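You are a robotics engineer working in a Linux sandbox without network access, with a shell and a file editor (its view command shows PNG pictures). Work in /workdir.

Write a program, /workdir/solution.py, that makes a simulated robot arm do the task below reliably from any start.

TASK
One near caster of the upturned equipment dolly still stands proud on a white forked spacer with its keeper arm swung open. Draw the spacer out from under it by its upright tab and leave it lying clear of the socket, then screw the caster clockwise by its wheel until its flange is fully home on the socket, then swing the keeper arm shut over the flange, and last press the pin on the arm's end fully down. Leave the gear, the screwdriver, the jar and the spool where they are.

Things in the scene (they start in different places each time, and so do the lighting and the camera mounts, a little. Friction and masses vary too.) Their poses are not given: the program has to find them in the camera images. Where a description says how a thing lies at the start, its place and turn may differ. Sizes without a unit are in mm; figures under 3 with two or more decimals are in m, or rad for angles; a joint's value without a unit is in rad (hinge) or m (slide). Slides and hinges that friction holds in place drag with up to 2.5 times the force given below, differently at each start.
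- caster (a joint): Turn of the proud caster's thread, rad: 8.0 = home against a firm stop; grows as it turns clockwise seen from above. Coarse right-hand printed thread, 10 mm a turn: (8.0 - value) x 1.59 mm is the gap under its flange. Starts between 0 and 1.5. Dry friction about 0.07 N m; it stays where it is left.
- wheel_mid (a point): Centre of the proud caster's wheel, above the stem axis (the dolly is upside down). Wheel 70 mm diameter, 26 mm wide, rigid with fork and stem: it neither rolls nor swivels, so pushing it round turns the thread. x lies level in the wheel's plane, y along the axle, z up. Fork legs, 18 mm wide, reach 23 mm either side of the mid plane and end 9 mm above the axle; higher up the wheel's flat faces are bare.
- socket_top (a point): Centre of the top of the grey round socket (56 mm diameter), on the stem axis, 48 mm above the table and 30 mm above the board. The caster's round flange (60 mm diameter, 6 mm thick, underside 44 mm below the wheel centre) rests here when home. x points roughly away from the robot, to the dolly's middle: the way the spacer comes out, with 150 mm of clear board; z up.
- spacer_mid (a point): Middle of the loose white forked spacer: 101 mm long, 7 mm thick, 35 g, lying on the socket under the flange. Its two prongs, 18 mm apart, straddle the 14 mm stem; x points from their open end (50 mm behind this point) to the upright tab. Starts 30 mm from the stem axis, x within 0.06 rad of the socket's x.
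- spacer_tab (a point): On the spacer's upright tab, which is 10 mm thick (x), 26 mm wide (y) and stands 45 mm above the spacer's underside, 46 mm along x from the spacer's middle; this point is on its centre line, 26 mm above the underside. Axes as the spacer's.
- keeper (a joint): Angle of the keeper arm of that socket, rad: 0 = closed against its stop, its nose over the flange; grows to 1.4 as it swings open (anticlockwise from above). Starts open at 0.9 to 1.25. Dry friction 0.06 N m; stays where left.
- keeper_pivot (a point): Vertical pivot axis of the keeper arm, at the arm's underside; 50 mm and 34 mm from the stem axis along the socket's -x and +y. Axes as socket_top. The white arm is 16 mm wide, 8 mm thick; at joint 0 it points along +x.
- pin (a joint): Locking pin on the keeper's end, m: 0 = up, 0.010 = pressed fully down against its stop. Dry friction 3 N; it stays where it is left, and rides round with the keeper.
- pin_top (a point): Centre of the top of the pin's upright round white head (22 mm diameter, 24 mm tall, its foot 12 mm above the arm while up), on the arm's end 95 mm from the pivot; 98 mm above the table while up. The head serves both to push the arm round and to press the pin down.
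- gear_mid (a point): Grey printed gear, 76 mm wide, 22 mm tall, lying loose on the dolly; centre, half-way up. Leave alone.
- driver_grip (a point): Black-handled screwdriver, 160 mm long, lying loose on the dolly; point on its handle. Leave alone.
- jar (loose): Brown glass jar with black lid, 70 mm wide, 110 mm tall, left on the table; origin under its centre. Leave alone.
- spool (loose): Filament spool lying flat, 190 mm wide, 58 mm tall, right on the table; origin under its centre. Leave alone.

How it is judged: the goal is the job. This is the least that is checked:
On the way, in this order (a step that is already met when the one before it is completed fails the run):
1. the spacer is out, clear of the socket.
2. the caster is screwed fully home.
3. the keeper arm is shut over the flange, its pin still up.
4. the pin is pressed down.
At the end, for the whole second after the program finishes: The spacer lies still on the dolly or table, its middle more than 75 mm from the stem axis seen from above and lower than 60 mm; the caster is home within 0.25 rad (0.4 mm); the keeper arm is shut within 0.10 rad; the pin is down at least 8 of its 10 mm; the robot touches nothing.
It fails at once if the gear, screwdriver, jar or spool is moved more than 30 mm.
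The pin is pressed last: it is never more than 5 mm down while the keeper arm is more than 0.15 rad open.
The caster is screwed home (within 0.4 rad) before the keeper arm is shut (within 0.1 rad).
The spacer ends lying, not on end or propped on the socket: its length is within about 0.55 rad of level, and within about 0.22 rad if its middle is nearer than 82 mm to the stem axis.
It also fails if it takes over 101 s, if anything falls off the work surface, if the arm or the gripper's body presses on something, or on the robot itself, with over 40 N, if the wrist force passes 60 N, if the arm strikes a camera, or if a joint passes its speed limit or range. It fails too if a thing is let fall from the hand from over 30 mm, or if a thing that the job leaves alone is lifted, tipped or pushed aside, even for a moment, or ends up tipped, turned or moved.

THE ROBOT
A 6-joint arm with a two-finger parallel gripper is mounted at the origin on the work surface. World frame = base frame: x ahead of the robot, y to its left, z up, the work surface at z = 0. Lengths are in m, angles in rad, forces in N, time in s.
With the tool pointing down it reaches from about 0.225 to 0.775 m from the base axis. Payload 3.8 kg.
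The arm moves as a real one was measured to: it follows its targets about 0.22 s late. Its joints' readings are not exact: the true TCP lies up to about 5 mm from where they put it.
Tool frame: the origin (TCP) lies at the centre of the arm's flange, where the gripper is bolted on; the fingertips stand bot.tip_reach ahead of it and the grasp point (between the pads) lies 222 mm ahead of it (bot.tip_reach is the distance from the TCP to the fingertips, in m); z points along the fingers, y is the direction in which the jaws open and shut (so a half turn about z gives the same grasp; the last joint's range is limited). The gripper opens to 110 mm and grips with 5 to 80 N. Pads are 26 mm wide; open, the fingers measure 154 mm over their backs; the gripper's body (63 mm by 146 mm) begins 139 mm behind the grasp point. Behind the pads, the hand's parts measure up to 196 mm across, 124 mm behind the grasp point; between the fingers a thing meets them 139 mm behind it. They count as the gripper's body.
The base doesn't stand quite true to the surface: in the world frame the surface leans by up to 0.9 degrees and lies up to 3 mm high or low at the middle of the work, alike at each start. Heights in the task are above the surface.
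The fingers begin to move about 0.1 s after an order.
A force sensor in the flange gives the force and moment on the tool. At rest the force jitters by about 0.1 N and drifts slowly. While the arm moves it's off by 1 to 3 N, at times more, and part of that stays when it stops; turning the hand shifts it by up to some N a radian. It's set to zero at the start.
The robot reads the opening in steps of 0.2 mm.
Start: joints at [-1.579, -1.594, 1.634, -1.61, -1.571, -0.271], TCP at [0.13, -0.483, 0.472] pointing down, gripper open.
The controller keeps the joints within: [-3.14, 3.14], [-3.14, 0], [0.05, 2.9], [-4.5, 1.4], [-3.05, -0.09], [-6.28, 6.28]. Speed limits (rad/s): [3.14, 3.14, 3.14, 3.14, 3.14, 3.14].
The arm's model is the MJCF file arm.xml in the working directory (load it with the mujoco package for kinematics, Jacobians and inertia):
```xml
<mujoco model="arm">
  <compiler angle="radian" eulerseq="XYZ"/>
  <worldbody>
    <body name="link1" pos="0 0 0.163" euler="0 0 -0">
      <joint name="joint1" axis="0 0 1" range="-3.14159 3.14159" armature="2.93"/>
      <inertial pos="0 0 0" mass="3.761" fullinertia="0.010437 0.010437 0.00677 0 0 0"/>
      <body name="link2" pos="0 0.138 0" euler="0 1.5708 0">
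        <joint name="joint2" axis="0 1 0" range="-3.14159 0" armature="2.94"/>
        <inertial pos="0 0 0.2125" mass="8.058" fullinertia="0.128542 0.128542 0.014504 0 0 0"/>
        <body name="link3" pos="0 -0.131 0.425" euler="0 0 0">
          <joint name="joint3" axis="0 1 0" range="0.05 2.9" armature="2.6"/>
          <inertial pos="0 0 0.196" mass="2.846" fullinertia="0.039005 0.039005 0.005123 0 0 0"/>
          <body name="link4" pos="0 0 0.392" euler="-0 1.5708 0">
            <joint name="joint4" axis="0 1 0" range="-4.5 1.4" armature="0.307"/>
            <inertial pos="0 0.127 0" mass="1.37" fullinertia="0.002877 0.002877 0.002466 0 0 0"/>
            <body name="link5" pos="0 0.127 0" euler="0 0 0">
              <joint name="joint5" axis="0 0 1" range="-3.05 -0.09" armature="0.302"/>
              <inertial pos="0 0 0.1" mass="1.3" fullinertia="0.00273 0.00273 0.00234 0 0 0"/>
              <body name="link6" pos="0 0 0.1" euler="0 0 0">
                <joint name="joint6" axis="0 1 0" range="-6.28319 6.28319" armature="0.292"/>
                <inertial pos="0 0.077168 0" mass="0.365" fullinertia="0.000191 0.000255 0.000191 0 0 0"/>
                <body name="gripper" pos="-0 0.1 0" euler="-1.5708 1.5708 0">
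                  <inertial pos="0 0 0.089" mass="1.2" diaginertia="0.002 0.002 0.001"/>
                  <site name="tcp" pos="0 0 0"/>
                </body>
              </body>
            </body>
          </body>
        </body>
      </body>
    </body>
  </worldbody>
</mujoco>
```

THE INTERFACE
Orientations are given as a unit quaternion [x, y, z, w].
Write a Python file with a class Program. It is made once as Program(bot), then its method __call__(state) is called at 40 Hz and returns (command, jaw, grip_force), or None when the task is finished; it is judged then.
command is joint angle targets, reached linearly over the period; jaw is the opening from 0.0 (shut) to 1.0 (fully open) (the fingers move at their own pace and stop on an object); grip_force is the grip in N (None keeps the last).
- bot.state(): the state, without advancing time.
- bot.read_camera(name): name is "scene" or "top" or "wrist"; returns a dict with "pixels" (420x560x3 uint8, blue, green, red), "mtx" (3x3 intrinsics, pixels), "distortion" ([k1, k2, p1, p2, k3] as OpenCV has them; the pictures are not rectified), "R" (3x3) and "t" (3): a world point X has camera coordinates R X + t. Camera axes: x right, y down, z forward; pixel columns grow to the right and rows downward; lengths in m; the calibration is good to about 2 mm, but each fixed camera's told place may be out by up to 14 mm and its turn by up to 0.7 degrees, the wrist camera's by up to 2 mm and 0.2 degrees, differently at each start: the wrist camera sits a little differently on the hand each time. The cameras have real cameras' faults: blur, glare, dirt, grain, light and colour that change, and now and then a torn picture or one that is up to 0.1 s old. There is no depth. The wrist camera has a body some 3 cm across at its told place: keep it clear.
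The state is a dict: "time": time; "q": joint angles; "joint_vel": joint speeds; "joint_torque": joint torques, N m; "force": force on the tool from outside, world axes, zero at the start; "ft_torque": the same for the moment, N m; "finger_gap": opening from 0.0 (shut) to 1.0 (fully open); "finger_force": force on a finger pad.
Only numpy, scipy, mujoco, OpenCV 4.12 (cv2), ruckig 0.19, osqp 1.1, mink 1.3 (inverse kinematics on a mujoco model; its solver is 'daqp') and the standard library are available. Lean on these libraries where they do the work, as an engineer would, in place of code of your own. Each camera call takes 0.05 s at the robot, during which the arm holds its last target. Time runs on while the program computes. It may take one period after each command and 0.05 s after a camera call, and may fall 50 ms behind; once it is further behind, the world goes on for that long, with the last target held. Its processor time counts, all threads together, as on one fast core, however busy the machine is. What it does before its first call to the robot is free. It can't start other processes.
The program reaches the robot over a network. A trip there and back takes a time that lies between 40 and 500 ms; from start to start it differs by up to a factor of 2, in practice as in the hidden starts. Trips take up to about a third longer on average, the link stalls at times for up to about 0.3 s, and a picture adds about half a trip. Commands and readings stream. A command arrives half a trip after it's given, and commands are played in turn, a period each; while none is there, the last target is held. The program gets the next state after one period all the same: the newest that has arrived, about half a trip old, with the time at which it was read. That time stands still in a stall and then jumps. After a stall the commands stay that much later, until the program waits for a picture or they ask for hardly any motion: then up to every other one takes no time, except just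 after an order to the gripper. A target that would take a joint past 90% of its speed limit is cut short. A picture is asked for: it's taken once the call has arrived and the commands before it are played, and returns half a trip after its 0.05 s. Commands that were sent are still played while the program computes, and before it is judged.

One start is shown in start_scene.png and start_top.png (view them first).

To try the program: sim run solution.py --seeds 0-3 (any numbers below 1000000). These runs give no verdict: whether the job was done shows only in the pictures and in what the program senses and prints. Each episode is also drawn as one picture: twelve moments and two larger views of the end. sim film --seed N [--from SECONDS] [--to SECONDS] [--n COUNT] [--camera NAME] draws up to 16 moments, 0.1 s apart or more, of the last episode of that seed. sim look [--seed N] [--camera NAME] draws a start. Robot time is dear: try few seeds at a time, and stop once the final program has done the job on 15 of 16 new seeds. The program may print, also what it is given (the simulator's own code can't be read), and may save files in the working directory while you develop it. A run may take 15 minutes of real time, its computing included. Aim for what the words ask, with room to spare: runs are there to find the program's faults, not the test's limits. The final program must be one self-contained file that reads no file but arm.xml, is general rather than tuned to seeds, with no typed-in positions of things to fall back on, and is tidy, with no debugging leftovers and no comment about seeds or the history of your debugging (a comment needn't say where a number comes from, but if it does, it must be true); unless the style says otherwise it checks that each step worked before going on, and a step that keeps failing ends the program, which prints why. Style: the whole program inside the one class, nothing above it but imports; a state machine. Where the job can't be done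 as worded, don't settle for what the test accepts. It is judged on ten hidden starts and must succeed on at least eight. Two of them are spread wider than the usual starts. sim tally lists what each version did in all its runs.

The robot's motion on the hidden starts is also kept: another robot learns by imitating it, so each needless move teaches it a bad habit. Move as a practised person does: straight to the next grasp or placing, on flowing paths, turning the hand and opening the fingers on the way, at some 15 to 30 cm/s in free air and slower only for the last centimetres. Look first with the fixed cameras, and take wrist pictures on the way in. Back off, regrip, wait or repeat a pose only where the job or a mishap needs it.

View /workdir/start_scene.png

View /workdir/start_top.png

```bash
cd /workdir; ls -la; cat arm.xml | head -5; sim --help; nproc; python -V; pip list 2>/dev/null
```

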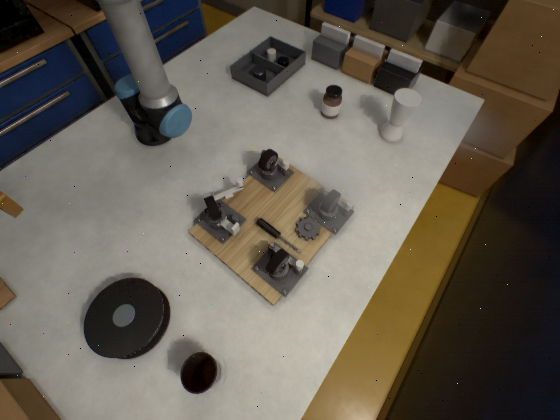

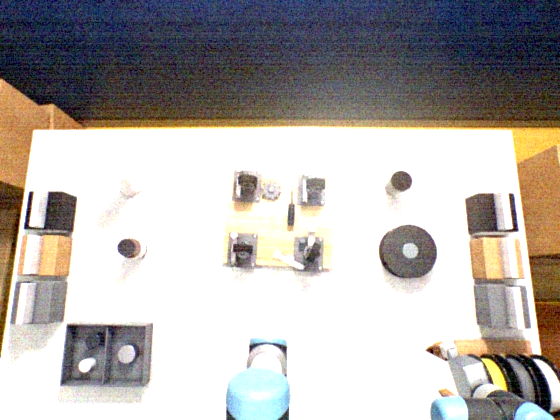

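```text
total 592
drwxr-xr-x  3 agent agent   4096 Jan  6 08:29 .
drwxr-xr-x 23 root  root    4096 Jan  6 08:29 ..
-rw-r--r--  1 agent agent   1902 Jan  1  1970 arm.xml
drwxr-xr-x  2 agent agent   4096 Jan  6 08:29 pics
-rw-r--r--  1 agent agent 305704 Jan  1  1970 start_scene.png
-rw-r--r--  1 agent agent 281358 Jan  1  1970 start_top.png
<mujoco model="arm">
  <compiler angle="radian" eulerseq="XYZ"/>
  <worldbody>
    <body name="link1" pos="0 0 0.163" euler="0 0 -0">
      <joint name="joint1" axis="0 0 1" range="-3.14159 3.14159" armature="2.93"/>
usage: sim [-h] {run,look,film,tally} ...

positional arguments:
  {run,look,film,tally}

options:
  -h, --help            show this help message and exit
4
Python 3.13.15
```

```bash
cd /workdir; for c in run look film tally; do sim $c --help; done; ls pics; python -c "
import cv2
for n,(x,y) in (('scene',(180,130)),('top',(190,130))):
    im=cv2.imread(f'start_{n}.png'); print(im.shape)
    cv2.imwrite(f'/tmp/{n}.png',cv2.resize(im[y:y+180,x:x+180],None,fx=5,fy=5,interpolation=cv2.INTER_CUBIC))
"; python -c "import matplotlib" 
```

View /tmp/scene.png

View /tmp/top.png

```text
usage: sim run [-h] [--seeds SEEDS] [--film] program

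positional arguments:
  program

options:
  -h, --help     show this help message and exit
  --seeds SEEDS
  --film
usage: sim look [-h] [--seed SEED] [--camera CAMERA]

options:
  -h, --help       show this help message and exit
  --seed SEED
  --camera CAMERA
usage: sim film [-h] [--seed SEED] [--from START] [--to STOP] [--n N]
                [--camera CAMERA]

options:
  -h, --help       show this help message and exit
  --seed SEED
  --from START
  --to STOP
  --n N
  --camera CAMERA
usage: sim tally [-h] [program]

positional arguments:
  program

options:
  -h, --help  show this help message and exit
(420, 560, 3)
(420, 560, 3)
Traceback (most recent call last):
  File "<string>", line 1, in <module>
    import matplotlib
ModuleNotFoundError: No module named 'matplotlib'
```

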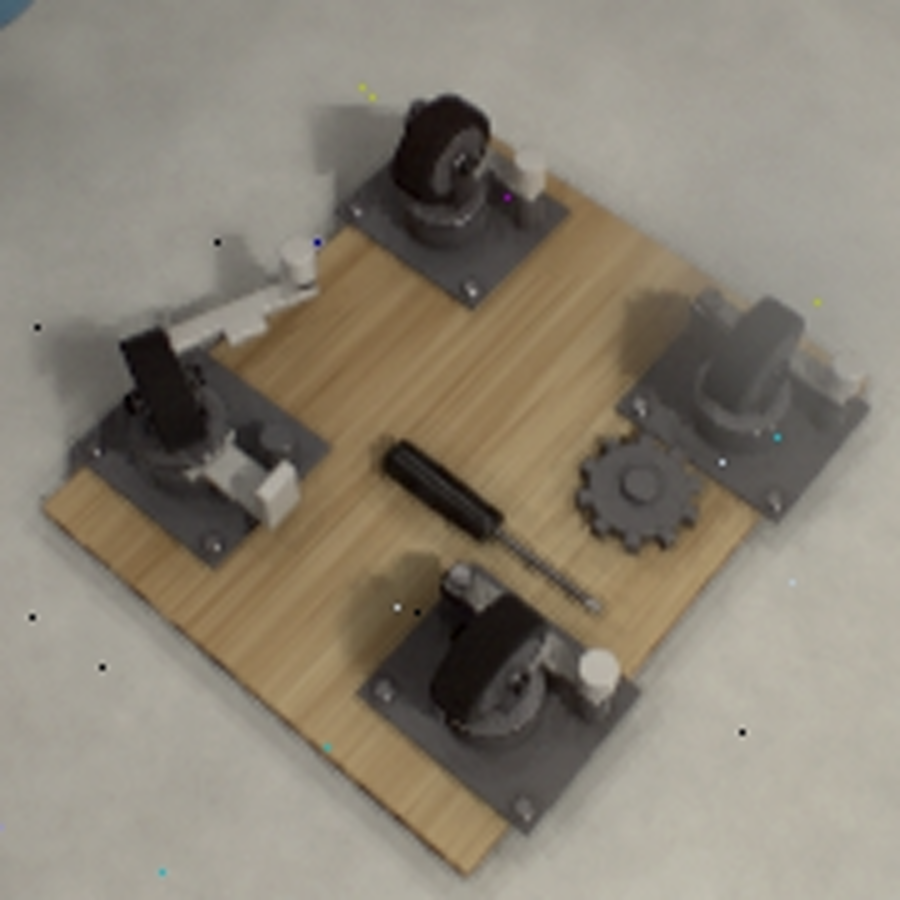

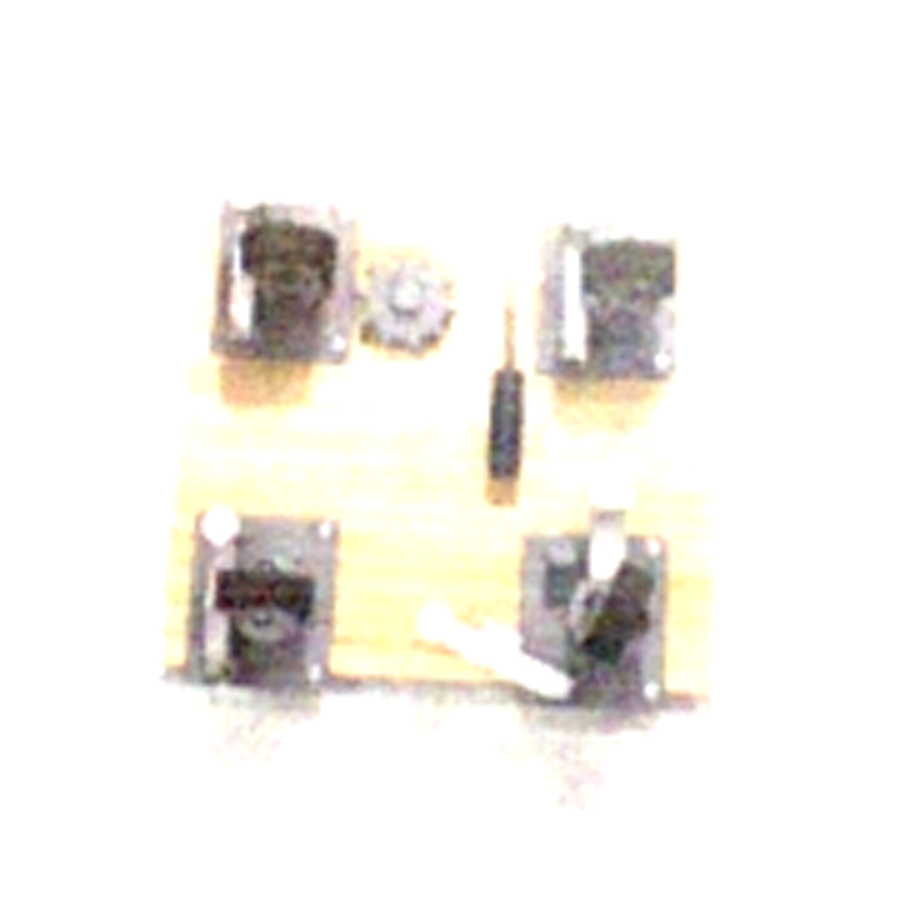

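```bash
cd /workdir; time sim look --seed 1; sim look --seed 1 --camera wrist; sim look --seed 2 --camera top; ls -la pics
```

```text
picture: /workdir/pics/look_1.png
picture: /workdir/pics/look_2.png
picture: /workdir/pics/look_3.png
total 844
drwxr-xr-x 2 agent agent   4096 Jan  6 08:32 .
drwxr-xr-x 3 agent agent   4096 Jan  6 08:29 ..
-rw-r--r-- 1 agent agent 254373 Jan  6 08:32 look_1.png
-rw-r--r-- 1 agent agent 255715 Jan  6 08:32 look_2.png
-rw-r--r-- 1 agent agent 336779 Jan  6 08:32 look_3.png

real	0m2.461s
user	0m0.031s
sys	0m0.006s
```

View /workdir/pics/look_1.png

View /workdir/pics/look_2.png

View /workdir/pics/look_3.png

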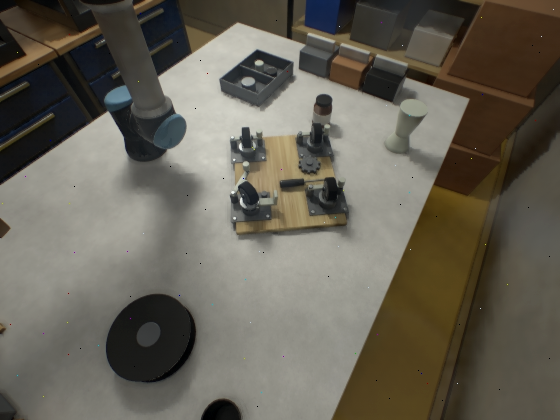

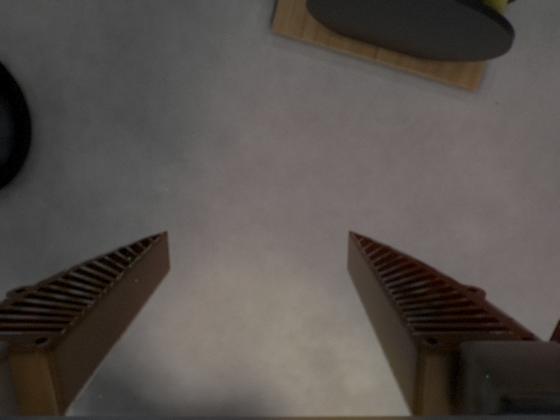

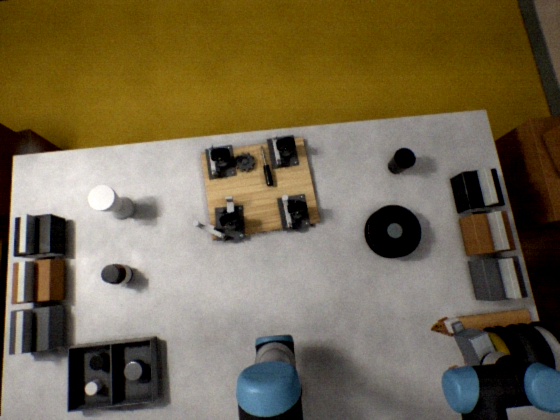

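```bash
cd /workdir; mkdir -p dev data; for s in $(seq 3 14); do for c in top scene; do p=$(sim look --seed $s --camera $c | cut -d' ' -f2); mv $p data/look_${c}_$s.png; done; done
python -c "
import cv2,numpy as np
for c in ('top','scene'):
    ims=[cv2.imread(f'data/look_{c}_{s}.png') for s in range(3,15)]
    cv2.imwrite(f'/tmp/m_{c}.png',np.vstack([np.hstack(ims[i:i+3]) for i in range(0,12,3)]))
"
cat > dev/grab.py <<'E'
import numpy as np, pickle, time
class Program:
    def __init__(s,bot):
        s.bot=bot
    def __call__(s,st):
        b=s.bot
        print(st, b.tip_reach, [a for a in dir(b) if a[0]!='_'])
        d={'st':st}
        for n in ('top','scene','wrist'):
            d[n]=b.read_camera(n); print(n,b.state()['time'],{k:np.round(v,4).tolist() for k,v in d[n].items() if k!='pixels'})
        pickle.dump(d,open('data/g0.pkl','wb'))
        return None
E
sim run dev/grab.py --seeds 0
```

View /tmp/m_top.png

View /tmp/m_scene.png

```text
seed 0: ran (2.33 s)
  peaks (forces smoothed over 0.04 s; joint_speed as a share of its limit): {'wrist_N': 0.03, 'joint_speed': 0.0}
  printed:
    {'time': 0.0, 'q': array([-1.579308, -1.594296,  1.633812, -1.610304, -1.5708  , -0.271308]), 'joint_vel': array([ 0.00239738, -0.0004842 , -0.00377194, -0.00135064, -0.00298531,
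           -0.00032955]), 'joint_torque': array([-1.31983930e-01, -2.28020367e+01, -2.45848889e+01, -2.89617296e+00,
           -6.41141914e-03,  2.21587611e-02]), 'force': array([0., 0., 0.]), 'ft_torque': array([-4.16907412e-05, -5.86602048e-04,  3.54841679e-04]), 'finger_force': 0.0, 'finger_gap': 0.9993212669683258} 0.2413 ['PlanningError', 'read_camera', 'state', 'tip_reach']
    top 0.2417 {'mtx': [[344.4525, 0.0, 272.1237], [0.0, 343.56, 211.4688], [0.0, 0.0, 1.0]], 'distortion': [-0.0514, 0.0538, -0.0002, 0.0007, -0.0175], 'R': [[-0.0315, -0.9994, -0.0153], [-0.9802, 0.0339, -0.195], [0.1954, 0.0089, -0.9807]], 't': [-0.0224, 0.6176, 1.1454]}
    scene 0.575 {'mtx': [[286.9611, 0.0, 279.5], [0.0, 286.9611, 209.5], [0.0, 0.0, 1.0]], 'distortion': [-0.0058, 0.0002, 0.0, 0.0, 0.0], 'R': [[0.8329, 0.5534, 0.0059], [0.4773, -0.7129, -0.5137], [-0.2801, 0.4307, -0.8579]], 't': [-0.4773, -0.2578, 1.0962]}
    wrist 0.9 {'mtx': [[378.35, 0.0, 280.375], [0.0, 378.175, 209.85], [0.0, 0.0, 1.0]], 'distortion': [-0.028, 0.0185, 0.0, 0.0, 0.0], 'R': [[-0.9655, -0.2606, -0.0], [-0.2532, 0.9383, 0.2357], [-0.0614, 0.2276, -0.9718]], 't': [-0.0127, 0.4549, 0.5744]}
1 run
```

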